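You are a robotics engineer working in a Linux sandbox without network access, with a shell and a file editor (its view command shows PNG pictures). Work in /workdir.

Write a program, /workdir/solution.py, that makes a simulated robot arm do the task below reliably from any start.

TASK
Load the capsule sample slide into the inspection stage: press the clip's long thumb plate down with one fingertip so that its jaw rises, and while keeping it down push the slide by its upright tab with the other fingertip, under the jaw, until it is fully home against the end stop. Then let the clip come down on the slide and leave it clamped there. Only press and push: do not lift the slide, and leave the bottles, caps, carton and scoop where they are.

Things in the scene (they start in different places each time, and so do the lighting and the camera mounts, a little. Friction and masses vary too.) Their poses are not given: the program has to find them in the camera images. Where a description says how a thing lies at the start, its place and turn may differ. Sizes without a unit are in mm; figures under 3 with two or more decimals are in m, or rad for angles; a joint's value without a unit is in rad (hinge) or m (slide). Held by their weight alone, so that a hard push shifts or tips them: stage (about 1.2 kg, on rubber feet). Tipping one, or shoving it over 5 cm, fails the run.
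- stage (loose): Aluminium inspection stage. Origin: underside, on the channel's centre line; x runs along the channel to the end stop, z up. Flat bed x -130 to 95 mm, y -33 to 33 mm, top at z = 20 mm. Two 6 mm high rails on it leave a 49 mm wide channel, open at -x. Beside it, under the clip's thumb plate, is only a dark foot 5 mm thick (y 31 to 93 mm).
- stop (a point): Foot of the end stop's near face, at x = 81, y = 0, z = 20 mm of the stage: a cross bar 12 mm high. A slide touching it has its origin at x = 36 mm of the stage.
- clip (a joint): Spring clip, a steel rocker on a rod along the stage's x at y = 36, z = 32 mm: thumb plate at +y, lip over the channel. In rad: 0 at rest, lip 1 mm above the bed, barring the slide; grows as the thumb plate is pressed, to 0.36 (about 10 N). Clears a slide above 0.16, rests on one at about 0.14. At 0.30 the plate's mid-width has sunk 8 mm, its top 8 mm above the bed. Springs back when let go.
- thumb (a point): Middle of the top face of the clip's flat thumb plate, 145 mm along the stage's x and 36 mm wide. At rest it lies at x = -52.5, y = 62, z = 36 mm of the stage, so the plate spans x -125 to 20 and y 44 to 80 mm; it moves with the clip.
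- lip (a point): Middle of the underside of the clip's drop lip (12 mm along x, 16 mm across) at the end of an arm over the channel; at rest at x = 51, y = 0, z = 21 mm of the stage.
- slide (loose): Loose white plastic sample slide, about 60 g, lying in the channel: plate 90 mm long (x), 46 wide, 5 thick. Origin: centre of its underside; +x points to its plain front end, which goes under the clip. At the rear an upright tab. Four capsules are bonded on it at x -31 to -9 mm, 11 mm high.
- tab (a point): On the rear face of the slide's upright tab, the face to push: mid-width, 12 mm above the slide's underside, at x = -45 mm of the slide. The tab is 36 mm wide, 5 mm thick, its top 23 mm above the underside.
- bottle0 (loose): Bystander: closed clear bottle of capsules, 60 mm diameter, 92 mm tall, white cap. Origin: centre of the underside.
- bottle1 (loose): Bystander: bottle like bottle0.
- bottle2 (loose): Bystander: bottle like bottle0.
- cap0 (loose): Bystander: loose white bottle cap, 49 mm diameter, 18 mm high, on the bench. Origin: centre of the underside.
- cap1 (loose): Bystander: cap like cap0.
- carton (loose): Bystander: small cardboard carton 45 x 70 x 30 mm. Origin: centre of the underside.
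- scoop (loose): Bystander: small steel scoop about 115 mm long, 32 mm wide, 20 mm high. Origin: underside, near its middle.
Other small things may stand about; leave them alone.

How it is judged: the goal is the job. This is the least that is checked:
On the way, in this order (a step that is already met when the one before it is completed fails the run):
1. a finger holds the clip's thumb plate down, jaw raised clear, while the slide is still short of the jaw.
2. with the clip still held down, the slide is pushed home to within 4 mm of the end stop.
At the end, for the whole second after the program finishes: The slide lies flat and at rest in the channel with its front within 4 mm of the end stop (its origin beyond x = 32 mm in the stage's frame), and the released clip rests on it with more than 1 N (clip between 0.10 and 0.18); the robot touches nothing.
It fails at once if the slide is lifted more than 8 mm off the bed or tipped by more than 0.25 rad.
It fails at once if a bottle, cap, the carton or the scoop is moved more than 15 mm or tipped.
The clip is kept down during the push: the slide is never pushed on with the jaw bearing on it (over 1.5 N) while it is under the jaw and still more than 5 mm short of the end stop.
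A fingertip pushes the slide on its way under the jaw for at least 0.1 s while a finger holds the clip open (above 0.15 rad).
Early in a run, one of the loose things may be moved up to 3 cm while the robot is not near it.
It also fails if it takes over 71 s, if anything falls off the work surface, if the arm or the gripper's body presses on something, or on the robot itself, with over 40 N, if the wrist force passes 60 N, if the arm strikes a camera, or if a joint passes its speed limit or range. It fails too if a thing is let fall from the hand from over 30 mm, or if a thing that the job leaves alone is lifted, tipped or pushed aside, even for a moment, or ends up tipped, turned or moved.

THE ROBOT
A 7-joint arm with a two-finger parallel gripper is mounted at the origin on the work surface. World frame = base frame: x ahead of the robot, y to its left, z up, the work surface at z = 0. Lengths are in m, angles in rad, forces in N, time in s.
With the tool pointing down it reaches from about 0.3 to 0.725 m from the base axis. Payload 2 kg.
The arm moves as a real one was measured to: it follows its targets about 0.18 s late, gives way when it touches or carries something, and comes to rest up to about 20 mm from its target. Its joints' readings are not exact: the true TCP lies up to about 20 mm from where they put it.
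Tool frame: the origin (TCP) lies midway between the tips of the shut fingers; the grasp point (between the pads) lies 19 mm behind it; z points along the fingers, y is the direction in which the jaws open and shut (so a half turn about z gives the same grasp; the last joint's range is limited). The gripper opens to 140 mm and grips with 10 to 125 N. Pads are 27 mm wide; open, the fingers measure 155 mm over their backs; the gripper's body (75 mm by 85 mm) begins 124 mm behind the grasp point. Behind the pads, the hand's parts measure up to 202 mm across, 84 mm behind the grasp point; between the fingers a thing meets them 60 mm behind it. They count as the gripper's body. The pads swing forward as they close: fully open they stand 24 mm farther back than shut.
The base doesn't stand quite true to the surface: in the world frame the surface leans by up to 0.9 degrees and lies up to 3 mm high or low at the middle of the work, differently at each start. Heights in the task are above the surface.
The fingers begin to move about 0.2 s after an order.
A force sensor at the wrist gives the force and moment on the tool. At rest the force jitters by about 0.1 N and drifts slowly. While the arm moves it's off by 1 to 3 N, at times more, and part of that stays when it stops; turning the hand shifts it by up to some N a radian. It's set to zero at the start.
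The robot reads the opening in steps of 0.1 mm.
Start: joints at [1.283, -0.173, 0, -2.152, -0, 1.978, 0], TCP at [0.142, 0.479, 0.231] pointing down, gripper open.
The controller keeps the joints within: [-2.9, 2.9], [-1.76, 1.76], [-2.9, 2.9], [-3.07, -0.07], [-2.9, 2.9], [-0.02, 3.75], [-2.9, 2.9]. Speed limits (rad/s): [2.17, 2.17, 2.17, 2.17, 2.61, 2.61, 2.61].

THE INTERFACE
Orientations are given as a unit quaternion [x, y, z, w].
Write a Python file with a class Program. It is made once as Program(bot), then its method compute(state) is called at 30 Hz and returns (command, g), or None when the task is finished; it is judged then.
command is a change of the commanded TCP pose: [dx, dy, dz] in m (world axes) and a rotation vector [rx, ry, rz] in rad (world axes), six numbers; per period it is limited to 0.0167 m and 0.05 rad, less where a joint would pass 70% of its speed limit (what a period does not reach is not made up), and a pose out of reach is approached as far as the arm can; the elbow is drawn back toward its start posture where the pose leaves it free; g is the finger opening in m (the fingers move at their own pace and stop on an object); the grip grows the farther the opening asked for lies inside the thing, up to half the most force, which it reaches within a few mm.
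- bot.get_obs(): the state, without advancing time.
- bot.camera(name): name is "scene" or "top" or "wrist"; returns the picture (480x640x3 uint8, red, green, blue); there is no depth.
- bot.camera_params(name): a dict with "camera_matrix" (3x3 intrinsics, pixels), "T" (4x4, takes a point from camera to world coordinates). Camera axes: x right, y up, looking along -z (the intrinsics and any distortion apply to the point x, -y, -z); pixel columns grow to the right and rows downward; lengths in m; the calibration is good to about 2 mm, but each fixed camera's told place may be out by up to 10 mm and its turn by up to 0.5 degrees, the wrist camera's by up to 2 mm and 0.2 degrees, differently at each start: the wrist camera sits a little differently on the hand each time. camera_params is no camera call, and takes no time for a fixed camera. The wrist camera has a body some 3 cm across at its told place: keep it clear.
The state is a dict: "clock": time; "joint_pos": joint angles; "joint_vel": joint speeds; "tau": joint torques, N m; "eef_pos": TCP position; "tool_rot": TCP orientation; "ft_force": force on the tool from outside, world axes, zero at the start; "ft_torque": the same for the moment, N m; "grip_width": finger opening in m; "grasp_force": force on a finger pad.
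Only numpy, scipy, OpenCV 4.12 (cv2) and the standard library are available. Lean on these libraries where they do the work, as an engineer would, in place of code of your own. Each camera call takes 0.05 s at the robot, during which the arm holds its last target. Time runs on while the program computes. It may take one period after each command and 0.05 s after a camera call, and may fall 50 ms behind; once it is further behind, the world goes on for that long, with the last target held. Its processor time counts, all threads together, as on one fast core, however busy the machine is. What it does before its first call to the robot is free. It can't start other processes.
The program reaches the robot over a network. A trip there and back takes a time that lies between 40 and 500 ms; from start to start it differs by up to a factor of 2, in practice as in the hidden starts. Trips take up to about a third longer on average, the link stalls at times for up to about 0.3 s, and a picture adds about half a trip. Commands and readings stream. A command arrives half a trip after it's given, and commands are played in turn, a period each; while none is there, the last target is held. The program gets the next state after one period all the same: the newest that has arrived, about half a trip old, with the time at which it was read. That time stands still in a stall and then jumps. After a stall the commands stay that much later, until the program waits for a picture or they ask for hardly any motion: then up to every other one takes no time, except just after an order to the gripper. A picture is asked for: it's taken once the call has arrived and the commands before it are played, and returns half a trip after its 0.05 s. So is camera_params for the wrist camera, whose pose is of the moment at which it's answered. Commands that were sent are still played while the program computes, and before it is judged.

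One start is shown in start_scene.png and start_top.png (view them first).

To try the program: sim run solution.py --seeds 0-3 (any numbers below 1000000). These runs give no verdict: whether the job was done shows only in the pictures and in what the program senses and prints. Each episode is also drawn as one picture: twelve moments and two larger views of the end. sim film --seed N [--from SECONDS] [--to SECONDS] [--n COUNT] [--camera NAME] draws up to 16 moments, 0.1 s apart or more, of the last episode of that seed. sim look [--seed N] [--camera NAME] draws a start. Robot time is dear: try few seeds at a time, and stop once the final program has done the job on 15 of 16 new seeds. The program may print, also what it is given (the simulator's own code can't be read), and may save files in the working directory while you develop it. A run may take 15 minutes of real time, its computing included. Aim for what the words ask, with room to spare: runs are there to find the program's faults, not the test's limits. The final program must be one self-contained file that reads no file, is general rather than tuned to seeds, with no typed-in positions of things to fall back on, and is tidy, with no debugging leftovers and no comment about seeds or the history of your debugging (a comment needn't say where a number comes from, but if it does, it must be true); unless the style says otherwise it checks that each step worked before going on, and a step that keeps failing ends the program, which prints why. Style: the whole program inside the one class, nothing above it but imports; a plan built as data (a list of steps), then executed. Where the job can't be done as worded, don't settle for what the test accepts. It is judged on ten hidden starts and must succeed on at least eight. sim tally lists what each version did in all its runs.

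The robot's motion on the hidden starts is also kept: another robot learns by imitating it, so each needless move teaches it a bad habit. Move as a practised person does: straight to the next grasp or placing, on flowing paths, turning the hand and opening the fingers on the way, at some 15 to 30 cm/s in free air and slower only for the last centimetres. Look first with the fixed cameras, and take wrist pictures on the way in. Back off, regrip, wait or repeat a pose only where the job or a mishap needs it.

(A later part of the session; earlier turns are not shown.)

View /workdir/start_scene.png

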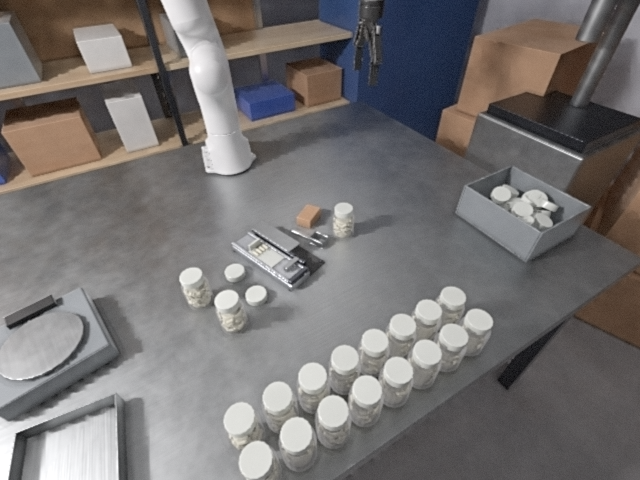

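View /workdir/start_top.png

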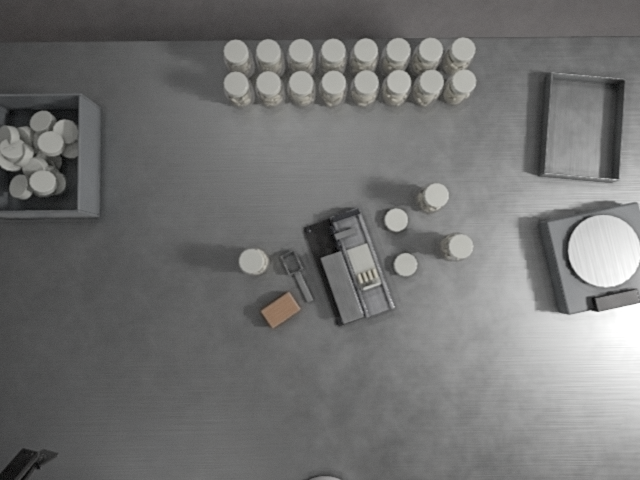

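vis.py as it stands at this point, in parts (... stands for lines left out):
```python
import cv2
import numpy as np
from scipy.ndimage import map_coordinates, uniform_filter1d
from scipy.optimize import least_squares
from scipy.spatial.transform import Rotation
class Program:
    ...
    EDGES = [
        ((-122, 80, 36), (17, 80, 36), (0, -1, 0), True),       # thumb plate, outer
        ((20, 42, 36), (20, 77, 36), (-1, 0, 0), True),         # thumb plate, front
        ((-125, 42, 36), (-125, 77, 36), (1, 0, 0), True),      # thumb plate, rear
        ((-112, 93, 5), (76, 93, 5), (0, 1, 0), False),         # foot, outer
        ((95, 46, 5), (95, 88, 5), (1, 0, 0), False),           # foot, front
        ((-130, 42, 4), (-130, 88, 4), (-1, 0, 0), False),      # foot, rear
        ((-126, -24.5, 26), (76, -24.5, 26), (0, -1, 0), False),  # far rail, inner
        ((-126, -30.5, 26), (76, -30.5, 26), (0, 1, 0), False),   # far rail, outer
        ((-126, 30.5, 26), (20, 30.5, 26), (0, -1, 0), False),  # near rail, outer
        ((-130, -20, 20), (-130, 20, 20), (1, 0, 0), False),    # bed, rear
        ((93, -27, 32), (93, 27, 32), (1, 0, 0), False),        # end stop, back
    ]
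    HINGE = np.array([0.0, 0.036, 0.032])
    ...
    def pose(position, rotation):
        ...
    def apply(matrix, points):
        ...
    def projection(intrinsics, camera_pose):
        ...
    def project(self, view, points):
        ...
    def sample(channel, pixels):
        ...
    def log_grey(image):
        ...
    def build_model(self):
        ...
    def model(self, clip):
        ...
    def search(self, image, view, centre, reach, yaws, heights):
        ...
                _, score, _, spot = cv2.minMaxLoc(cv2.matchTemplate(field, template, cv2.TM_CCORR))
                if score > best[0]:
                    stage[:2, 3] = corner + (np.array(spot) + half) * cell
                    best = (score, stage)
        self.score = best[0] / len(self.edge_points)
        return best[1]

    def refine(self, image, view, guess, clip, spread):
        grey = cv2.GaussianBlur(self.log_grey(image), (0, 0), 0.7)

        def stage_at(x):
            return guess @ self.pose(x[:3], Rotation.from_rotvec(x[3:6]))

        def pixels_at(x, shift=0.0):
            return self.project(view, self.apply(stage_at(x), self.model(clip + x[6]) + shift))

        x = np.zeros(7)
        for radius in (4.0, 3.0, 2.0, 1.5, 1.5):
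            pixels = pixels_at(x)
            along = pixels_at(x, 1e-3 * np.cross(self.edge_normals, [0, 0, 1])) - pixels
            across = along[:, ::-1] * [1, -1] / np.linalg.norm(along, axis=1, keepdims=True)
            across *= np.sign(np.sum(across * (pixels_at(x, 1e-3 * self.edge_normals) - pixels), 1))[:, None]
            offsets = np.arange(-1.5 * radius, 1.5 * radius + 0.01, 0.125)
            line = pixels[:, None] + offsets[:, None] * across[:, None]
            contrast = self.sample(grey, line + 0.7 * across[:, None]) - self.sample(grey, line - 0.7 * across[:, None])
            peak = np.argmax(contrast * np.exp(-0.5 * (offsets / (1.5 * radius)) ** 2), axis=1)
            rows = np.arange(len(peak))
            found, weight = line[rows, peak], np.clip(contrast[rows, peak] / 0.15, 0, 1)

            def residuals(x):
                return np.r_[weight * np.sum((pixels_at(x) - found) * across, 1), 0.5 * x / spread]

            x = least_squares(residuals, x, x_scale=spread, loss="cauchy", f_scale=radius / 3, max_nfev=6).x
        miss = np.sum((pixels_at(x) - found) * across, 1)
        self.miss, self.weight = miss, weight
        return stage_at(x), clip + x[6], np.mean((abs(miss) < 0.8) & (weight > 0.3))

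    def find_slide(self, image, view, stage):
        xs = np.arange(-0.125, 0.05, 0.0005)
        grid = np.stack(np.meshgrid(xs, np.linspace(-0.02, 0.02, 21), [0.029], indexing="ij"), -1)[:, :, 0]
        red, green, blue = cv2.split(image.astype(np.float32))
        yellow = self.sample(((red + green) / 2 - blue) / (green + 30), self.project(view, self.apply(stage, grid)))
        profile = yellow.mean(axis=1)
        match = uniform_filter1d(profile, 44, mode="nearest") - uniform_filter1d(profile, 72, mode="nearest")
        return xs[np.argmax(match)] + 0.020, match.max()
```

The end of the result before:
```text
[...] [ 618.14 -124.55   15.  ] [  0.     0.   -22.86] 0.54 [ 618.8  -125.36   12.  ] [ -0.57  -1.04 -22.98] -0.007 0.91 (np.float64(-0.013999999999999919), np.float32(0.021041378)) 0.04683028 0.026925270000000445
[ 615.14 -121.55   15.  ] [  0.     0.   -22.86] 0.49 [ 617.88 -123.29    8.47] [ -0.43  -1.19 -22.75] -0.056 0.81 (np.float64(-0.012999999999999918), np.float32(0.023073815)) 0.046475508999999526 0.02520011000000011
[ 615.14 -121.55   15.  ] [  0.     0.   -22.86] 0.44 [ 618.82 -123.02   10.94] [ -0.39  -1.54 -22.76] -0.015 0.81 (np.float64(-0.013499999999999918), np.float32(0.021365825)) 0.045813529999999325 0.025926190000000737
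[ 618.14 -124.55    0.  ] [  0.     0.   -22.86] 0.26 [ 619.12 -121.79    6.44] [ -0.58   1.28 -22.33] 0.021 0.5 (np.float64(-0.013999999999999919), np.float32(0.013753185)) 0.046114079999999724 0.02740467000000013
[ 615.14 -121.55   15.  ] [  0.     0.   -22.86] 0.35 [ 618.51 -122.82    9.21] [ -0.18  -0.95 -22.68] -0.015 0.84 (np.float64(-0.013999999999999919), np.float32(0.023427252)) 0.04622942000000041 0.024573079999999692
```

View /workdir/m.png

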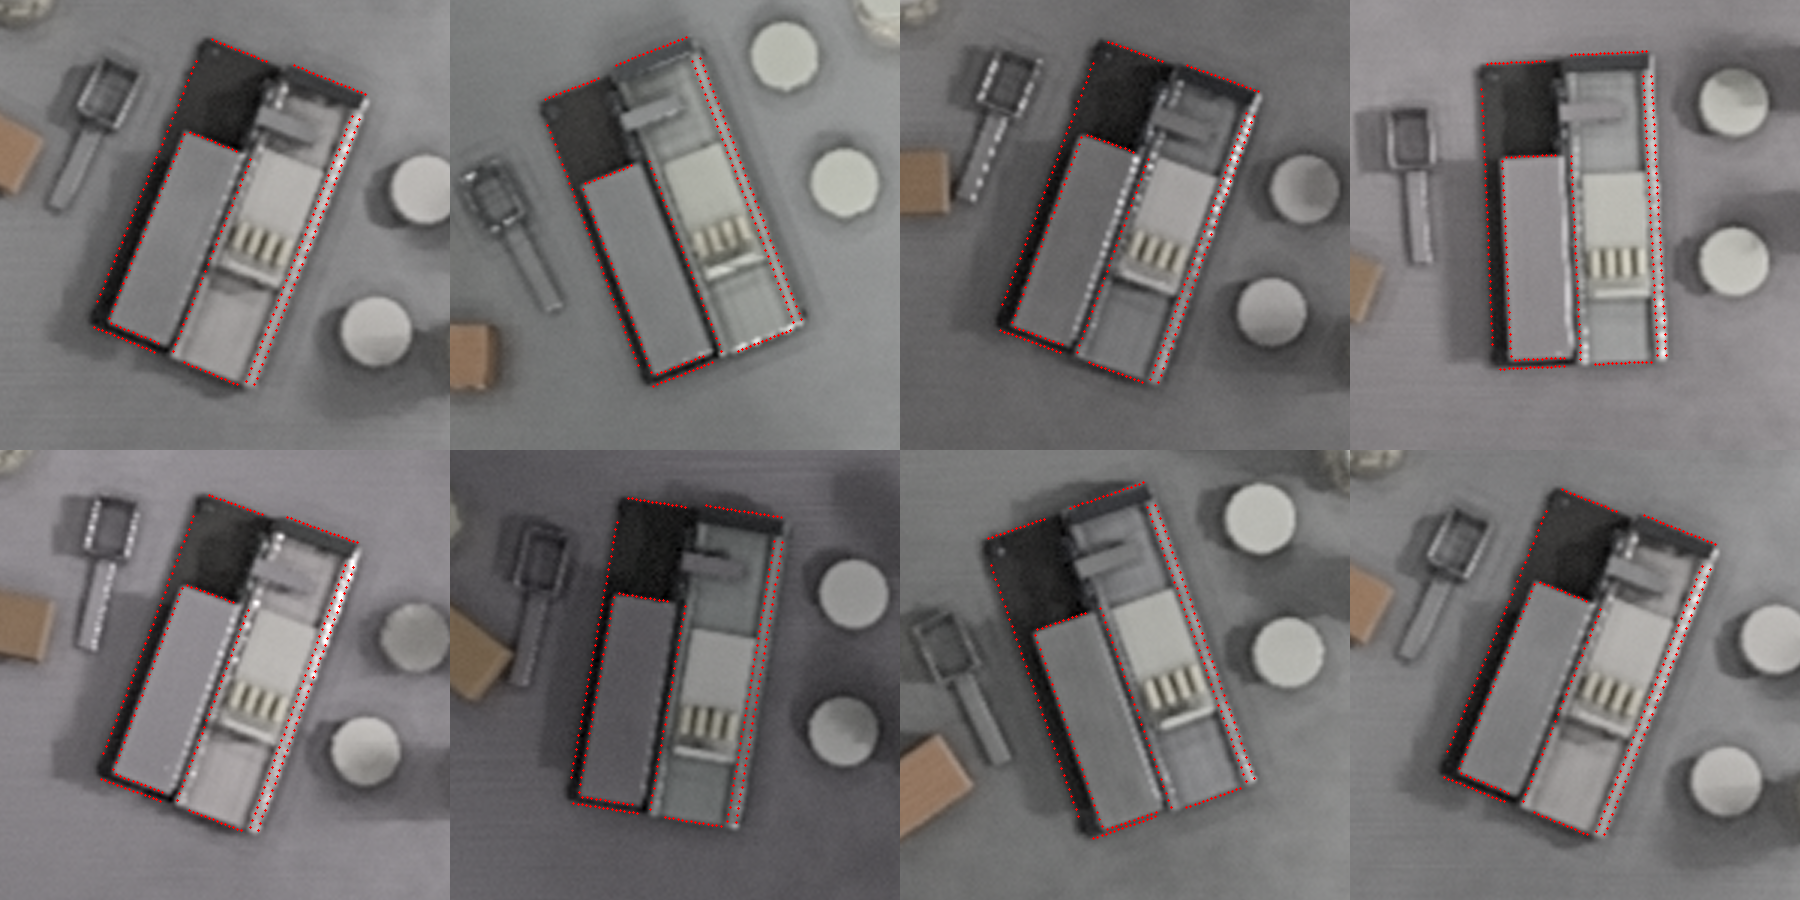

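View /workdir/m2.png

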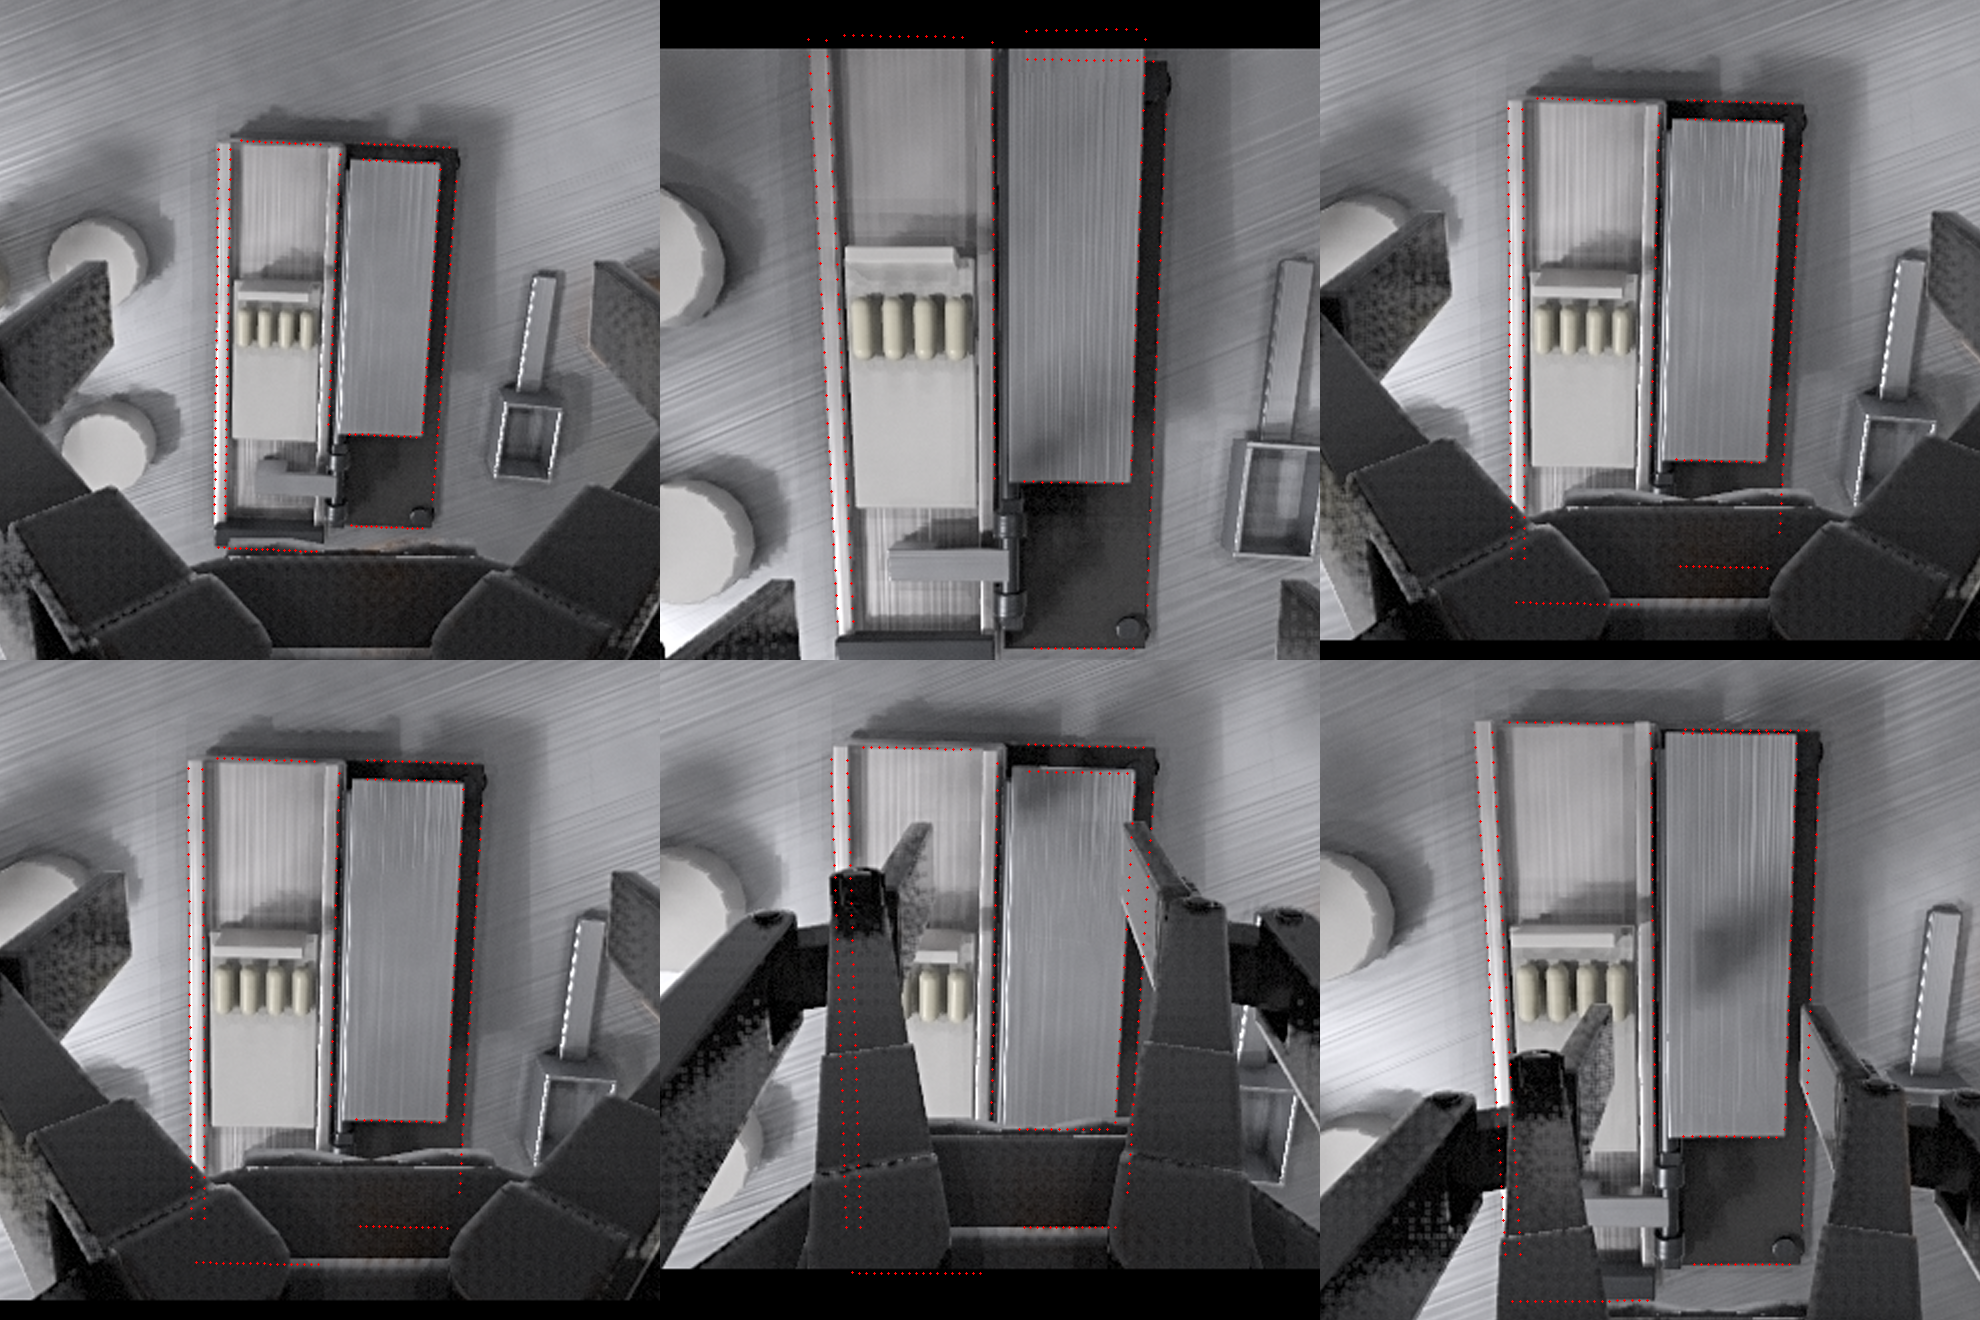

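```bash
cd /workdir; python3 - <<'E'
s=open('vis.py').read()
a=s.index("    def refine("); b=s.index("    def find_slide")
s=s[:a]+'''    def refine(self, image, view, guess, clip, spread):
        grey = cv2.GaussianBlur(cv2.cvtColor(image, cv2.COLOR_RGB2GRAY).astype(np.float32), (0, 0), 0.7)

        def stage_at(x):
            return guess @ self.pose(x[:3], Rotation.from_rotvec(x[3:6]))

        def pixels_at(x, shift=0.0):
            return self.project(view, self.apply(stage_at(x), self.model(clip + x[6]) + shift))

        x, rows = np.zeros(7), np.arange(len(self.edge_points))
        for radius in (6.0, 4.0, 3.0, 2.0, 2.0, 1.5, 1.5):
            pixels = pixels_at(x)
            along = pixels_at(x, 1e-3 * np.cross(self.edge_normals, [0, 0, 1])) - pixels
            across = along[:, ::-1] * [1, -1] / np.linalg.norm(along, axis=1, keepdims=True)
            across *= np.sign(np.sum(across * (pixels_at(x, 1e-3 * self.edge_normals) - pixels), 1))[:, None]
            offsets = np.arange(-radius, radius + 0.01, 0.125)
            line = pixels[:, None] + offsets[:, None] * across[:, None]
            bright, dark = (self.sample(grey, line + side * across[:, None]) for side in (0.7, -0.7))
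            contrast = (bright - dark) / (bright.mean(axis=1, keepdims=True) + 15)
            peak = np.argmax(contrast * np.exp(-0.5 * (offsets / (1.5 * radius)) ** 2), axis=1)
            found, miss, strength = line[rows, peak], offsets[peak], contrast[rows, peak]
            weight = np.clip(strength / 0.15, 0, 1) / (1 + (miss / (0.5 * radius)) ** 2)
            x = least_squares(lambda x: np.r_[weight * np.sum((pixels_at(x) - found) * across, 1), x / spread],
                              x, x_scale=spread, max_nfev=3).x
        self.miss, self.weight = miss, weight
        return stage_at(x), clip + x[6], np.mean((abs(miss) < 0.8) & (strength > 0.05))

'''+s[b:]
open('vis.py','w').write(s)
E
python3 t2.py | tail -6
cat vis.py > probe2.py; cat >> probe2.py <<'E'

    def __init__(s,bot): s.bot=bot; s.gen=None; s.log=[]; s.pics=[]; s.g=0.14; s.build_model(); s.S=np.eye(4); s.ph=''
    def compute(s,st):
        s.st=st
        if s.gen is None:
            s.p=st['eef_pos'].copy(); s.r=Rotation.from_quat(st['tool_rot']); s.gen=s.run()
        c=next(s.gen,None)
        s.log.append((st,s.p.copy(),s.r.as_quat(),s.g,s.ph))
        if c is None:
            import pickle
            pickle.dump((s.log,s.pics,s.S),open('d/p2.pkl','wb')); return None
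        return c,s.g
    def move(s,p,r,T):
        R=Rotation
        p0,r0=s.p.copy(),s.r; rv=(r*r0.inv()).as_rotvec(); n=int(T*30)
        for i in range(1,n+1):
            u=i/n; u=u**3*(10-15*u+6*u*u)
            pn=p0+(p-p0)*u; rn=R.from_rotvec(rv*u)*r0
            c=np.r_[pn-s.p,(rn*s.r.inv()).as_rotvec()]; s.p,s.r=pn,rn
            yield c
    def wait(s,T):
        for i in range(int(T*30)): yield np.zeros(6)
    def pic(s,n='wrist'):
        im=s.bot.camera(n); p=s.bot.camera_params(n); s.pics.append((n,im,p,s.bot.get_obs())); return im,s.projection(p['camera_matrix'],p['T'])
    def loc(s): return s.apply(np.linalg.inv(s.S),s.st['eef_pos'])
    def vel(s,v):
        d=s.S[:3,:3]@np.array(v)/30; s.p=s.p+d; return np.r_[d,0,0,0]
    def run(s):
        R=Rotation
        im,v=s.pic('top')
        S=s.search(im,v,np.array([.55,0]),(.22,.35),np.radians(np.arange(-180,180,4)),[0])
        S,_,q=s.refine(im,v,S,0,np.array([.01,.01,.001,.002,.002,.05,.001])); print(S[:3,3],q)
        hand=lambda S:R.from_matrix(S[:3,:3])*R.from_euler('x',np.pi)
        yield from s.move(s.apply(S,[-.07,.031,.14]),hand(S),3.0)
        yield from s.wait(1); im,v=s.pic(); yaw=np.arctan2(S[1,0],S[0,0])
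        S=s.search(im,v,S[:3,3],(.06,.06),yaw+np.radians(np.arange(-12,13,3)),[-.015,0,.015])
        S,_,q=s.refine(im,v,S,0,np.array([.01,.01,.02,.015,.015,.05,.001])); x,m=s.find_slide(im,v,S); print(S[:3,3],q,x); s.S=S
        s.g=.06; x0=x-.045-.0135-.014; s.ph='desc'
        yield from s.move(s.apply(S,[x0,.034,.05]),hand(S),1.3)
        yield from s.wait(.6); s.pic(); s.ph='press'
        F=lambda: S[:3,:3].T@s.st['ft_force']; F0=F()
        for i in range(200):
            l=s.loc()
            if (F()-F0)[2]>12.5 or l[2]<.018: break
            yield s.vel([x0-l[0],.034-l[1],-.01])
        yield from s.wait(.7); s.pic(); s.ph='ease'
        for i in range(150):
            l=s.loc()
            if (F()-F0)[2]<8: break
            yield s.vel([0,.034-l[1],.005])
        yield from s.wait(.5); s.pic(); z=s.loc()[2]; s.ph='push'
        for i in range(260):
            l=s.loc()
            if (F()-F0)[0]<-14 or s.apply(np.linalg.inv(S),s.p)[0]>-.0225+.018: break
            yield s.vel([.02,.034-l[1],0])
        s.ph='hold'
        yield from s.wait(1); s.pic(); s.ph='back'
        l=s.loc(); c=s.apply(np.linalg.inv(S),s.p)
        yield from s.move(s.apply(S,[l[0]-.010,c[1],c[2]]),s.r,.6)
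        s.ph='up'
        yield from s.move(s.apply(S,[l[0]-.015,.034,.11]),s.r,1.5)
        yield from s.wait(.7); s.pic()
E
sim run probe2.py --seeds 1; cat > pl.py <<'E'
import pickle,numpy as np,cv2,sys
from scipy.spatial.transform import Rotation as R
np.set_printoptions(precision=1,suppress=True,linewidth=200,floatmode='fixed')
log,pics,S=pickle.load(open(sys.argv[1],'rb'))[:3]
I=np.linalg.inv(S); L=lambda p:(I[:3,:3]@p+I[:3,3])*1e3
for st,p,q,g,ph in log[::int(sys.argv[2])]:
  if ph: print('%.2f'%st['clock'],ph,L(p),L(st['eef_pos']),np.degrees((R.from_matrix(I[:3,:3])*R.from_quat(st['tool_rot'])*R.from_euler('x',np.pi)).as_rotvec()),I[:3,:3]@st['ft_force'],round(st['grip_width']*1e3,1))
w=[p[1][...,::-1] for p in pics if p[0]=='wrist']; w+=[w[0]*0]*6
cv2.imwrite('m.png',np.vstack([np.hstack(w[0:3]),np.hstack(w[3:6])]))
E
python3 pl.py d/p2.pkl 4
```

View /workdir/m.png

```text
[ 613. -111.    0.] [  0.   0. -24.] 0.53 [ 613.22 -110.21    4.39] [  0.04   0.09 -22.84] 0.97 (np.float64(-0.013499999999999918), np.float32(0.015284739)) 0.42343825000000024 0.028938049999999826
[ 619.22 -125.21   15.  ] [  0.     0.   -22.84] 0.53 [ 618.88 -125.38   11.44] [ -0.17  -0.85 -22.98] 0.01 0.91 (np.float64(-0.013999999999999919), np.float32(0.021023083)) 0.05427455000000059 0.02994108999999945
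[ 616.22 -122.21   15.  ] [  0.     0.   -22.84] 0.49 [ 617.89 -123.32    8.38] [ -0.19  -1.08 -22.76] -0.017 0.83 (np.float64(-0.012999999999999918), np.float32(0.023010932)) 0.05232703999999977 0.028155970000000252
[ 616.22 -122.21   15.  ] [  0.     0.   -22.84] 0.45 [ 618.73 -123.05   10.83] [ -0.13  -1.17 -22.78] 0.004 0.82 (np.float64(-0.013999999999999919), np.float32(0.021318201)) 0.05272924999999962 0.026176109999999753
[ 619.22 -122.21    0.  ] [  0.     0.   -22.84] 0.27 [ 619.36 -121.75    5.85] [ -0.29   1.15 -22.21] 0.018 0.49 (np.float64(-0.013499999999999918), np.float32(0.013788704)) 0.052970530000000515 0.026500949999999968
[ 616.22 -122.21   15.  ] [  0.     0.   -22.84] 0.35 [ 618.43 -122.86    9.27] [  0.07  -0.83 -22.7 ] 0.001 0.85 (np.float64(-0.013999999999999919), np.float32(0.023252942)) 0.054596030000000795 0.025996069999999705
seed 1: ran (34.08 s, 0.54 s of it while the program computed)
  peaks (forces smoothed over 0.04 s; joint_speed as a share of its limit): {'wrist_N': 16.94, 'joint_speed': 0.17}
  printed:
    [6.07843572e-01 1.85987475e-01 2.52819740e-04] 0.9774436090225563
    [0.6306115  0.16440386 0.00912561] 0.7781954887218046 -0.030999999999999934
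seed 1 drawn, picture: /workdir/pics/film_3_1.png
1 run
4.83 desc [-83.9  57.2 132.0] [-92.0  55.8 130.3] [0.1 0.6 0.1] [-0.2  0.3 -0.2] 139.9
5.99 desc [-84.2  56.8 130.6] [-91.8  56.5 130.2] [0.3 0.6 0.1] [-0.4  0.3  0.2] 139.9
6.12 desc [-85.5  55.2 125.1] [-91.8  56.5 130.2] [0.3 0.6 0.1] [-0.3  0.2  0.2] 139.9
6.26 desc [-88.0  52.3 114.8] [-91.8  56.5 130.2] [0.3 0.6 0.1] [-0.3  0.3  0.2] 139.9
6.39 desc [-91.3  48.3 100.7] [-91.8  56.7 130.1] [0.3 0.6 0.1] [-0.3  0.3  0.1] 139.1
6.53 desc [-95.1  43.9  85.1] [-91.9  56.6 129.8] [0.3 0.7 0.1] [-0.2  0.1  0.1] 107.2
6.64 desc [-98.6  39.8  70.4] [-91.7  55.8 128.1] [ 0.3  0.7 -0.0] [-0.2  0.2  0.2] 78.1
6.79 desc [-101.3   36.6   59.0] [-90.5  53.4 121.9] [ 0.2  0.7 -0.2] [-0.2  0.5  0.1] 60.0
6.92 desc [-102.9   34.7   52.3] [-91.6  50.0 109.8] [ 0.1  0.6 -0.5] [-0.6  1.0  0.3] 60.0
7.06 desc [-103.5   34.0   50.1] [-94.8  45.6  93.6] [ 0.0  0.6 -0.6] [-0.0 -0.1 -0.3] 60.0
7.19 desc [-103.5   34.0   50.0] [-98.8  40.9  77.1] [-0.1  0.7 -0.7] [-0.3  0.6 -0.7] 60.0
7.33 desc [-103.5   34.0   50.0] [-102.5   37.1   63.4] [-0.2  0.8 -0.8] [-0.9 -0.3 -0.1] 60.0
7.42 desc [-103.5   34.0   50.0] [-104.4   35.3   56.5] [-0.3  0.8 -0.9] [-0.5 -0.0 -0.5] 60.0
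7.58 desc [-103.5   34.0   50.0] [-106.2   34.1   50.4] [-0.3  0.9 -0.9] [-0.4  0.2 -0.2] 60.0
7.72 desc [-103.5   34.0   50.0] [-106.3   34.4   49.9] [-0.2  0.8 -0.9] [0.0 0.0 0.2] 60.0
8.78 press [-103.2   33.8   48.7] [-106.0   35.5   49.6] [ 0.1  0.8 -0.9] [-0.1  0.1  0.2] 60.0
8.93 press [-102.8   33.6   47.3] [-106.0   35.5   49.6] [ 0.1  0.8 -0.9] [-0.1  0.1  0.3] 60.0
9.05 press [-102.5   33.4   46.0] [-106.0   35.5   49.6] [ 0.1  0.8 -0.9] [-0.1  0.1  0.3] 60.0
9.20 press [-102.1   33.2   44.7] [-106.0   35.6   49.6] [ 0.1  0.8 -0.9] [0.0 0.1 0.3] 60.0
9.32 press [-101.8   33.0   43.3] [-105.7   35.7   49.7] [ 0.1  0.8 -0.9] [-0.2  0.3  0.3] 60.0
9.46 press [-101.6   32.8   42.0] [-105.5   35.7   49.4] [ 0.1  0.7 -0.9] [-0.1  0.3  0.1] 60.0
9.59 press [-101.3   32.6   40.7] [-105.2   35.5   48.3] [ 0.2  0.7 -1.0] [-0.1  0.4  0.5] 60.0
9.68 press [-101.1   32.4   39.3] [-105.1   35.4   47.3] [ 0.2  0.7 -1.0] [0.1 0.0 0.3] 60.0
9.82 press [-100.9   32.2   38.0] [-104.9   35.3   45.7] [ 0.2  0.7 -1.0] [-0.2  0.1  0.5] 60.0
9.99 press [-100.7   32.0   36.7] [-104.6   35.2   43.8] [ 0.2  0.7 -1.0] [-0.5  0.2 -0.3] 60.0
10.12 press [-100.6   31.9   35.3] [-104.4   35.1   42.4] [ 0.2  0.7 -1.0] [-0.1  0.1  0.3] 60.0
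10.27 press [-100.5   31.7   34.0] [-104.2   35.0   41.0] [ 0.3  0.7 -1.1] [ 0.1 -0.2  0.2] 60.0
10.38 press [-100.4   31.6   32.7] [-104.0   34.9   40.0] [ 0.3  0.7 -1.1] [ 0.0 -0.0  0.1] 60.0
10.52 press [-100.4   31.5   31.3] [-103.8   34.8   38.5] [ 0.3  0.7 -1.1] [ 0.1 -0.1  0.1] 60.0
10.62 press [-100.3   31.4   30.0] [-103.7   34.7   37.5] [ 0.3  0.7 -1.1] [ 0.3 -0.1 -0.3] 60.0
10.78 press [-100.3   31.3   28.7] [-103.5   34.5   35.9] [ 0.3  0.7 -1.1] [ 0.1  0.5 -0.0] 60.0
10.93 press [-100.4   31.3   27.3] [-103.3   34.3   34.4] [ 0.3  0.7 -1.1] [0.1 0.1 0.2] 60.0
11.04 press [-100.4   31.2   26.0] [-103.2   34.2   33.3] [ 0.3  0.7 -1.1] [-0.2  0.1  0.2] 60.0
11.17 press [-100.4   31.2   24.7] [-103.1   34.1   32.3] [ 0.3  0.7 -1.1] [ 0.0  0.0 -0.1] 60.0
11.32 press [-100.5   31.2   23.3] [-103.0   34.1   31.3] [ 0.3  0.7 -1.1] [-1.0  0.0  2.8] 60.0
11.45 press [-100.6   31.2   22.0] [-103.0   34.0   31.3] [ 0.3  0.7 -1.1] [-1.0 -0.1  2.6] 60.0
11.58 press [-100.6   31.2   20.7] [-103.0   34.0   31.3] [ 0.3  0.7 -1.1] [-0.9 -0.1  2.8] 60.0
11.72 press [-100.7   31.2   19.3] [-103.0   34.1   31.0] [ 0.3  0.7 -1.0] [-1.1 -0.3  2.9] 60.0
11.84 press [-100.8   31.2   18.0] [-103.0   34.2   30.5] [ 0.4  0.6 -1.0] [-1.3 -0.2  3.5] 60.0
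11.98 press [-100.8   31.2   16.7] [-103.0   34.3   29.8] [ 0.4  0.6 -1.0] [-1.1 -0.3  3.8] 60.0
12.12 press [-100.9   31.1   15.3] [-103.0   34.3   29.2] [ 0.4  0.6 -1.0] [-1.1 -0.1  4.2] 60.0
12.23 press [-101.0   31.1   14.0] [-103.0   34.4   28.7] [ 0.4  0.6 -1.0] [-1.4  0.3  4.9] 60.0
12.40 press [-101.1   31.0   12.7] [-103.0   34.4   27.9] [ 0.4  0.5 -1.0] [-1.6 -0.1  5.6] 60.0
12.53 press [-101.1   30.9   11.3] [-103.0   34.5   27.4] [ 0.4  0.5 -1.0] [-1.8  0.2  6.3] 60.0
12.62 press [-101.2   30.9   10.0] [-103.0   34.5   27.0] [ 0.4  0.5 -1.0] [-1.6  0.3  6.6] 60.0
12.79 press [-101.3   30.8    8.7] [-103.0   34.5   26.2] [ 0.4  0.5 -1.0] [-2.1  0.5  7.0] 60.0
12.93 press [-101.3   30.7    7.3] [-103.0   34.5   25.6] [ 0.4  0.4 -1.0] [-1.8  0.3  7.5] 60.0
13.06 press [-101.4   30.7    6.0] [-103.0   34.5   25.0] [ 0.4  0.4 -1.0] [-2.2  0.4  7.8] 60.0
13.17 press [-101.5   30.6    4.7] [-103.0   34.5   24.5] [ 0.4  0.4 -1.0] [-2.2  0.5  8.3] 60.0
13.32 press [-101.5   30.6    3.3] [-103.0   34.4   23.8] [ 0.4  0.4 -1.0] [-2.0  0.5  8.6] 60.0
13.46 press [-101.6   30.5    2.0] [-103.0   34.4   23.2] [ 0.4  0.4 -1.0] [-2.2  0.3  9.3] 60.0
13.60 press [-101.7   30.5    0.7] [-103.0   34.3   22.6] [ 0.4  0.3 -1.0] [-2.4  0.2  9.7] 60.0
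13.72 press [-101.7   30.4   -0.7] [-103.0   34.2   22.0] [ 0.4  0.3 -1.0] [-2.5  0.4  9.9] 60.0
13.86 press [-101.8   30.4   -2.0] [-103.0   34.2   21.5] [ 0.4  0.3 -1.0] [-2.8  0.6 11.4] 60.0
13.98 press [-101.8   30.4   -3.3] [-103.0   34.2   21.5] [ 0.5  0.3 -1.0] [-2.9  0.5 11.8] 60.0
14.12 press [-101.9   30.3   -4.7] [-103.0   34.2   21.4] [ 0.5  0.3 -1.0] [-3.2  0.5 12.8] 60.0
14.24 press [-101.9   30.3   -4.7] [-103.0   34.2   21.3] [ 0.5  0.3 -1.0] [-3.5  0.6 13.7] 60.0
14.39 press [-101.9   30.3   -4.7] [-103.0   34.2   21.3] [ 0.5  0.3 -1.0] [-3.9  0.5 14.7] 60.0
14.52 press [-101.9   30.3   -4.7] [-103.0   34.2   21.2] [ 0.5  0.2 -1.0] [-4.2  0.6 15.6] 60.0
14.66 press [-101.9   30.3   -4.7] [-103.0   34.2   21.1] [ 0.5  0.2 -0.9] [-4.4  0.6 16.3] 60.0
14.78 press [-101.9   30.3   -4.7] [-103.0   34.2   21.1] [ 0.5  0.2 -0.9] [-4.4  0.5 16.4] 60.0
15.85 ease [-101.9   30.3   -4.2] [-103.0   34.2   21.1] [ 0.5  0.2 -0.9] [-4.3  0.5 16.4] 60.0
15.99 ease [-101.9   30.3   -3.5] [-103.0   34.2   21.1] [ 0.5  0.2 -0.9] [-4.4  0.4 16.3] 60.0
16.12 ease [-101.9   30.3   -2.8] [-103.0   34.2   21.1] [ 0.5  0.2 -0.9] [-4.4  0.6 16.3] 60.0
16.26 ease [-101.9   30.2   -2.2] [-103.0   34.2   21.1] [ 0.5  0.2 -0.9] [-4.4  0.5 16.3] 60.0
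16.38 ease [-101.9   30.2   -1.5] [-103.0   34.2   21.1] [ 0.5  0.2 -0.9] [-4.4  0.5 16.4] 60.0
16.52 ease [-101.9   30.2   -0.8] [-103.0   34.2   21.1] [ 0.5  0.2 -0.9] [-4.4  0.5 16.2] 60.0
16.62 ease [-101.9   30.2   -0.2] [-103.0   34.2   21.1] [ 0.5  0.2 -0.9] [-4.4  0.6 16.3] 60.0
16.77 ease [-101.9   30.1    0.5] [-103.0   34.2   21.1] [ 0.5  0.2 -0.9] [-4.3  0.5 16.2] 60.0
16.92 ease [-101.9   30.1    1.2] [-103.0   34.2   21.1] [ 0.5  0.2 -0.9] [-4.3  0.5 16.3] 60.0
17.06 ease [-101.9   30.1    1.8] [-103.0   34.2   21.1] [ 0.5  0.2 -0.9] [-4.4  0.5 16.4] 60.0
17.18 ease [-101.9   30.1    2.5] [-103.0   34.2   21.1] [ 0.5  0.2 -0.9] [-4.4  0.6 16.3] 60.0
17.32 ease [-101.9   30.0    3.2] [-103.0   34.2   21.1] [ 0.5  0.2 -0.9] [-4.3  0.6 16.2] 60.0
17.43 ease [-101.9   30.0    3.8] [-103.0   34.2   21.1] [ 0.5  0.2 -0.9] [-4.2  0.6 16.2] 60.0
17.58 ease [-101.9   30.0    4.5] [-103.0   34.2   21.2] [ 0.5  0.2 -0.9] [-4.2  0.6 15.8] 60.0
17.72 ease [-101.9   30.0    5.2] [-103.0   34.2   21.2] [ 0.5  0.2 -0.9] [-4.2  0.7 15.4] 60.0
17.85 ease [-101.9   29.9    5.8] [-102.9   34.2   21.2] [ 0.5  0.2 -0.9] [-4.1  0.7 15.2] 60.0
17.98 ease [-101.9   29.9    6.5] [-102.9   34.2   21.2] [ 0.5  0.2 -0.9] [-4.3  0.7 14.9] 60.0
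18.12 ease [-101.9   29.9    7.2] [-102.9   34.2   21.3] [ 0.5  0.2 -0.9] [-4.0  0.6 14.4] 60.0
18.27 ease [-101.9   29.9    7.8] [-102.9   34.2   21.3] [ 0.5  0.2 -0.8] [-4.1  0.7 14.1] 60.0
18.36 ease [-101.9   29.8    8.5] [-102.9   34.2   21.3] [ 0.5  0.2 -0.8] [-4.2  0.8 13.9] 60.0
18.51 ease [-101.9   29.8    9.2] [-102.9   34.2   21.3] [ 0.5  0.2 -0.8] [-4.3  0.7 13.6] 60.0
18.65 ease [-101.9   29.8    9.8] [-102.9   34.2   21.4] [ 0.5  0.2 -0.8] [-4.2  0.8 13.2] 60.0
18.79 ease [-101.9   29.8   10.5] [-102.8   34.2   21.4] [ 0.5  0.2 -0.8] [-4.2  0.7 12.8] 60.0
18.90 ease [-101.9   29.7   11.2] [-102.8   34.2   21.4] [ 0.5  0.2 -0.8] [-4.1  0.6 12.7] 60.0
19.06 ease [-101.9   29.7   11.8] [-102.8   34.2   21.5] [ 0.5  0.2 -0.8] [-4.2  0.7 12.2] 60.0
19.19 ease [-101.9   29.7   12.5] [-102.8   34.2   21.5] [ 0.5  0.2 -0.8] [-4.1  0.7 11.9] 60.0
19.31 ease [-101.9   29.7   13.2] [-102.8   34.2   21.5] [ 0.5  0.2 -0.8] [-4.1  0.5 11.6] 60.0
19.46 ease [-101.9   29.7   13.8] [-102.8   34.2   21.5] [ 0.5  0.2 -0.8] [-4.0  0.6 11.2] 60.0
19.59 ease [-101.9   29.6   14.5] [-102.7   34.1   21.6] [ 0.5  0.2 -0.8] [-4.2  0.5 10.9] 60.0
19.68 ease [-101.9   29.6   15.2] [-102.7   34.1   21.6] [ 0.5  0.2 -0.8] [-4.3  0.6 10.7] 60.0
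19.86 ease [-101.9   29.6   15.8] [-102.7   34.1   21.6] [ 0.5  0.2 -0.8] [-4.2  0.6 10.2] 60.0
19.98 ease [-101.9   29.6   16.5] [-102.7   34.1   21.7] [ 0.5  0.2 -0.8] [-4.3  0.7 10.1] 60.0
20.12 ease [-101.9   29.6   17.2] [-102.6   34.2   21.8] [ 0.5  0.2 -0.7] [-4.9  0.7 10.0] 60.0
20.25 ease [-101.9   29.5   17.8] [-102.6   34.2   21.9] [ 0.5  0.2 -0.7] [-5.1  0.6  9.9] 60.0
20.38 ease [-101.9   29.5   18.5] [-102.5   34.2   22.0] [ 0.5  0.1 -0.7] [-5.5  0.6  9.8] 60.0
20.49 ease [-101.9   29.5   19.2] [-102.5   34.2   22.1] [ 0.5  0.1 -0.7] [-5.7  0.7  9.7] 60.0
20.63 ease [-101.9   29.5   19.8] [-102.4   34.2   22.2] [ 0.4  0.1 -0.7] [-5.9  0.5  9.6] 60.0
20.79 ease [-101.9   29.4   20.3] [-102.4   34.2   22.5] [ 0.4  0.1 -0.7] [-6.0  0.7  9.7] 60.0
20.92 ease [-101.9   29.4   20.3] [-102.4   34.3   22.7] [ 0.4  0.1 -0.7] [-6.1  0.5  9.1] 60.0
21.04 ease [-101.9   29.4   20.3] [-102.4   34.3   23.0] [ 0.4  0.1 -0.7] [-5.9  0.6  9.1] 60.0
21.17 ease [-101.9   29.4   20.3] [-102.4   34.3   23.3] [ 0.5  0.1 -0.7] [-5.7  0.6  8.7] 60.0
22.20 push [-100.6   29.4   20.3] [-102.4   34.4   23.6] [ 0.5  0.1 -0.7] [-5.6  0.6  8.7] 60.0
22.34 push [-97.9  29.4  20.3] [-102.4   34.4   23.6] [ 0.5  0.1 -0.7] [-5.5  0.7  8.5] 60.0
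22.45 push [-95.2  29.3  20.3] [-102.4   34.4   23.6] [ 0.5  0.1 -0.7] [-5.6  0.6  8.4] 60.0
22.59 push [-92.6  29.3  20.3] [-102.4   34.4   23.6] [ 0.5  0.1 -0.7] [-5.6  0.7  8.6] 60.0
22.74 push [-89.9  29.2  20.3] [-102.4   34.4   23.6] [ 0.5  0.1 -0.7] [-5.6  0.5  8.5] 60.0
22.87 push [-87.2  29.2  20.3] [-102.4   34.4   23.6] [ 0.5  0.1 -0.7] [-5.5  0.6  8.6] 60.0
23.00 push [-84.6  29.1  20.3] [-102.4   34.4   23.6] [ 0.4  0.1 -0.7] [-5.6  0.5  8.6] 60.0
23.12 push [-81.9  29.1  20.3] [-102.3   34.4   23.7] [ 0.4  0.1 -0.7] [-5.5  0.7  8.2] 60.0
23.27 push [-79.2  29.0  20.3] [-100.4   34.8   25.1] [ 0.4 -0.1 -0.6] [-4.8  1.2  7.1] 60.0
23.40 push [-76.6  28.9  20.3] [-98.0  35.0  26.5] [ 0.4 -0.3 -0.6] [-4.5  0.9  6.1] 60.0
23.53 push [-73.9  28.7  20.3] [-95.2  35.0  27.0] [ 0.4 -0.5 -0.6] [-4.1  1.1  5.7] 60.0
23.68 push [-71.2  28.6  20.3] [-92.6  34.9  26.7] [ 0.4 -0.5 -0.6] [-4.4  1.0  6.2] 60.0
23.81 push [-68.6  28.5  20.3] [-90.5  34.8  26.5] [ 0.4 -0.4 -0.6] [-4.9  0.7  6.4] 60.0
23.93 push [-65.9  28.4  20.3] [-88.7  34.8  26.5] [ 0.4 -0.3 -0.6] [-4.6  1.0  6.0] 60.0
24.06 push [-63.2  28.3  20.3] [-86.2  34.7  26.5] [ 0.4 -0.3 -0.5] [-4.7  1.3  5.6] 60.0
24.20 push [-60.6  28.2  20.3] [-83.5  34.7  26.5] [ 0.4 -0.3 -0.5] [-4.8  1.3  6.6] 60.0
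24.34 push [-57.9  28.1  20.3] [-80.7  34.6  26.5] [ 0.4 -0.3 -0.5] [-4.8  0.6  6.2] 60.0
24.48 push [-55.2  28.0  20.3] [-78.0  34.5  26.5] [ 0.4 -0.3 -0.5] [-4.6  1.2  5.9] 60.0
24.61 push [-52.6  28.0  20.3] [-75.4  34.4  26.5] [ 0.4 -0.3 -0.5] [-4.4  1.3  6.1] 60.0
24.73 push [-49.9  27.9  20.3] [-73.1  34.3  26.5] [ 0.4 -0.3 -0.5] [-4.4  1.5  6.2] 60.0
24.85 push [-47.2  27.9  20.3] [-70.6  34.2  26.5] [ 0.4 -0.3 -0.5] [-4.6  1.1  6.3] 60.0
25.01 push [-44.6  27.9  20.3] [-67.4  34.1  26.6] [ 0.4 -0.3 -0.5] [-4.3  0.9  6.0] 60.0
25.15 push [-41.9  27.9  20.3] [-64.6  34.0  26.6] [ 0.4 -0.3 -0.5] [-4.3  1.3  6.3] 60.0
25.23 push [-39.2  27.9  20.3] [-63.0  33.9  26.6] [ 0.4 -0.2 -0.5] [-4.7  1.3  6.6] 60.0
25.38 push [-36.6  27.9  20.3] [-60.0  33.8  26.6] [ 0.4 -0.2 -0.5] [-4.8  1.6  5.9] 60.0
25.52 push [-33.9  27.9  20.3] [-57.2  33.7  26.7] [ 0.4 -0.2 -0.5] [-4.6  1.1  5.7] 60.0
25.68 push [-31.2  28.0  20.3] [-54.2  33.6  26.7] [ 0.4 -0.2 -0.5] [-4.5  1.0  5.9] 60.0
25.81 push [-28.6  28.0  20.3] [-51.5  33.6  26.7] [ 0.4 -0.2 -0.5] [-4.7  1.5  6.0] 60.0
25.93 push [-25.9  28.1  20.3] [-49.0  33.5  26.7] [ 0.4 -0.2 -0.5] [-4.5  1.4  6.2] 60.0
26.04 push [-23.2  28.2  20.3] [-46.8  33.4  26.7] [ 0.4 -0.2 -0.5] [-4.5  0.8  6.2] 60.0
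26.21 push [-20.6  28.3  20.3] [-43.5  33.4  26.7] [ 0.3 -0.2 -0.4] [-4.2  1.3  5.9] 60.0
26.33 push [-17.9  28.3  20.3] [-41.0  33.3  26.8] [ 0.3 -0.2 -0.4] [-4.3  1.1  6.0] 60.0
26.47 push [-15.2  28.4  20.3] [-38.3  33.3  26.8] [ 0.3 -0.2 -0.4] [-4.7  1.3  5.7] 60.0
26.61 push [-12.6  28.5  20.3] [-35.5  33.2  26.8] [ 0.3 -0.2 -0.4] [-4.6  1.2  5.7] 60.0
26.75 push [-9.9 28.6 20.3] [-32.6  33.2  26.8] [ 0.3 -0.2 -0.4] [-5.0  1.0  6.0] 60.0
26.80 push [-7.2 28.8 20.3] [-31.6  33.2  26.8] [ 0.3 -0.2 -0.4] [-5.0  0.8  6.3] 60.0
27.02 push [-4.6 28.9 20.3] [-27.3  33.2  26.8] [ 0.3 -0.2 -0.4] [-4.5  1.1  6.1] 60.0
27.14 hold [-3.9 28.9 20.3] [-25.3  33.2  26.7] [ 0.3 -0.1 -0.4] [-5.6  0.5  7.0] 60.0
27.24 hold [-3.9 28.9 20.3] [-25.3  33.2  26.8] [ 0.3  0.1 -0.4] [-6.0  0.8  7.0] 60.0
27.39 hold [-3.9 28.9 20.3] [-25.2  33.2  26.9] [ 0.3  0.4 -0.4] [-6.8  0.7  6.7] 60.0
27.53 hold [-3.9 28.9 20.3] [-25.2  33.1  26.9] [ 0.4  0.7 -0.4] [-7.8  0.5  7.3] 60.0
27.66 hold [-3.9 28.9 20.3] [-25.2  33.1  27.0] [ 0.4  0.9 -0.4] [-8.5  0.5  7.5] 60.0
27.82 hold [-3.9 28.9 20.3] [-25.2  33.0  27.0] [ 0.4  1.1 -0.4] [-8.5  0.7  8.0] 60.0
27.94 hold [-3.9 28.9 20.3] [-25.2  33.0  27.0] [ 0.4  1.1 -0.4] [-8.4  0.8  7.9] 60.0
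28.07 back [-4.0 28.9 20.3] [-25.2  33.0  27.0] [ 0.4  1.1 -0.4] [-8.3  0.6  7.9] 60.0
29.03 back [-8.1 28.9 20.3] [-25.2  33.0  27.0] [ 0.4  1.1 -0.4] [-8.4  0.7  8.0] 60.0
29.19 back [-19.5  28.9  20.3] [-25.2  33.0  27.0] [ 0.4  1.1 -0.4] [-8.4  0.7  7.8] 60.0
29.33 back [-31.0  28.9  20.3] [-25.2  33.0  27.0] [ 0.4  1.1 -0.4] [-8.4  0.6  7.8] 60.0
29.48 back [-35.1  28.9  20.3] [-25.2  33.0  27.0] [ 0.4  1.1 -0.4] [-8.4  0.8  7.8] 60.0
29.61 up [-35.2  28.9  20.6] [-25.2  33.0  27.0] [ 0.4  1.1 -0.4] [-7.9  0.8  8.2] 60.0
29.72 up [-35.3  29.0  23.0] [-25.7  33.0  26.7] [ 0.4  1.1 -0.4] [-3.3  0.9  7.8] 60.0
29.88 up [-35.7  29.4  29.1] [-25.8  33.0  26.4] [ 0.4  0.7 -0.4] [-0.7  1.5  6.8] 60.0
30.00 up [-36.2  30.0  39.2] [-25.9  33.1  26.4] [ 0.3  0.2 -0.4] [0.3 1.5 6.0] 60.0
30.14 up [-37.0  30.7  52.3] [-25.9  33.1  26.9] [ 0.3 -0.1 -0.4] [0.3 1.4 5.9] 60.0
30.27 up [-37.8  31.6  67.0] [-25.9  33.1  27.3] [ 0.3 -0.1 -0.4] [1.2 1.4 3.5] 60.0
30.42 up [-38.6  32.4  81.5] [-25.9  33.1  27.7] [ 0.3 -0.2 -0.4] [0.8 0.7 0.4] 60.0
30.54 up [-39.3  33.1  94.0] [-26.3  32.9  29.1] [ 0.3 -0.2 -0.4] [-0.3  0.1 -1.0] 60.0
30.64 up [-39.8  33.6 103.1] [-25.3  32.8  33.9] [ 0.3 -0.5 -0.4] [-0.6  0.3 -0.7] 60.0
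30.77 up [-40.1  33.9 108.3] [-25.5  32.8  45.0] [ 0.3 -0.7 -0.4] [-1.5  0.8 -0.8] 60.0
30.94 up [-40.2  34.0 109.9] [-27.8  33.3  66.3] [ 0.4 -0.8 -0.4] [ 0.1 -0.7 -1.0] 60.0
31.07 up [-40.2  34.0 110.0] [-30.0  34.1  81.8] [ 0.4 -0.9 -0.3] [ 0.5 -0.2  0.1] 60.0
31.21 up [-40.2  34.0 110.0] [-32.0  34.8  93.4] [ 0.5 -1.0 -0.3] [-0.1  0.7  0.2] 60.0
31.34 up [-40.2  34.0 110.0] [-33.2  35.3 100.2] [ 0.5 -1.1 -0.2] [-0.6  0.2  0.4] 60.0
31.46 up [-40.2  34.0 110.0] [-33.7  35.4 102.7] [ 0.5 -1.1 -0.2] [-0.2  0.1  0.5] 60.0
31.62 up [-40.2  34.0 110.0] [-33.9  35.4 102.9] [ 0.5 -1.1 -0.2] [-0.2  0.1 -0.1] 60.0
31.74 up [-40.2  34.0 110.0] [-34.0  35.4 102.9] [ 0.5 -1.0 -0.2] [-0.4  0.0  0.1] 60.0
```

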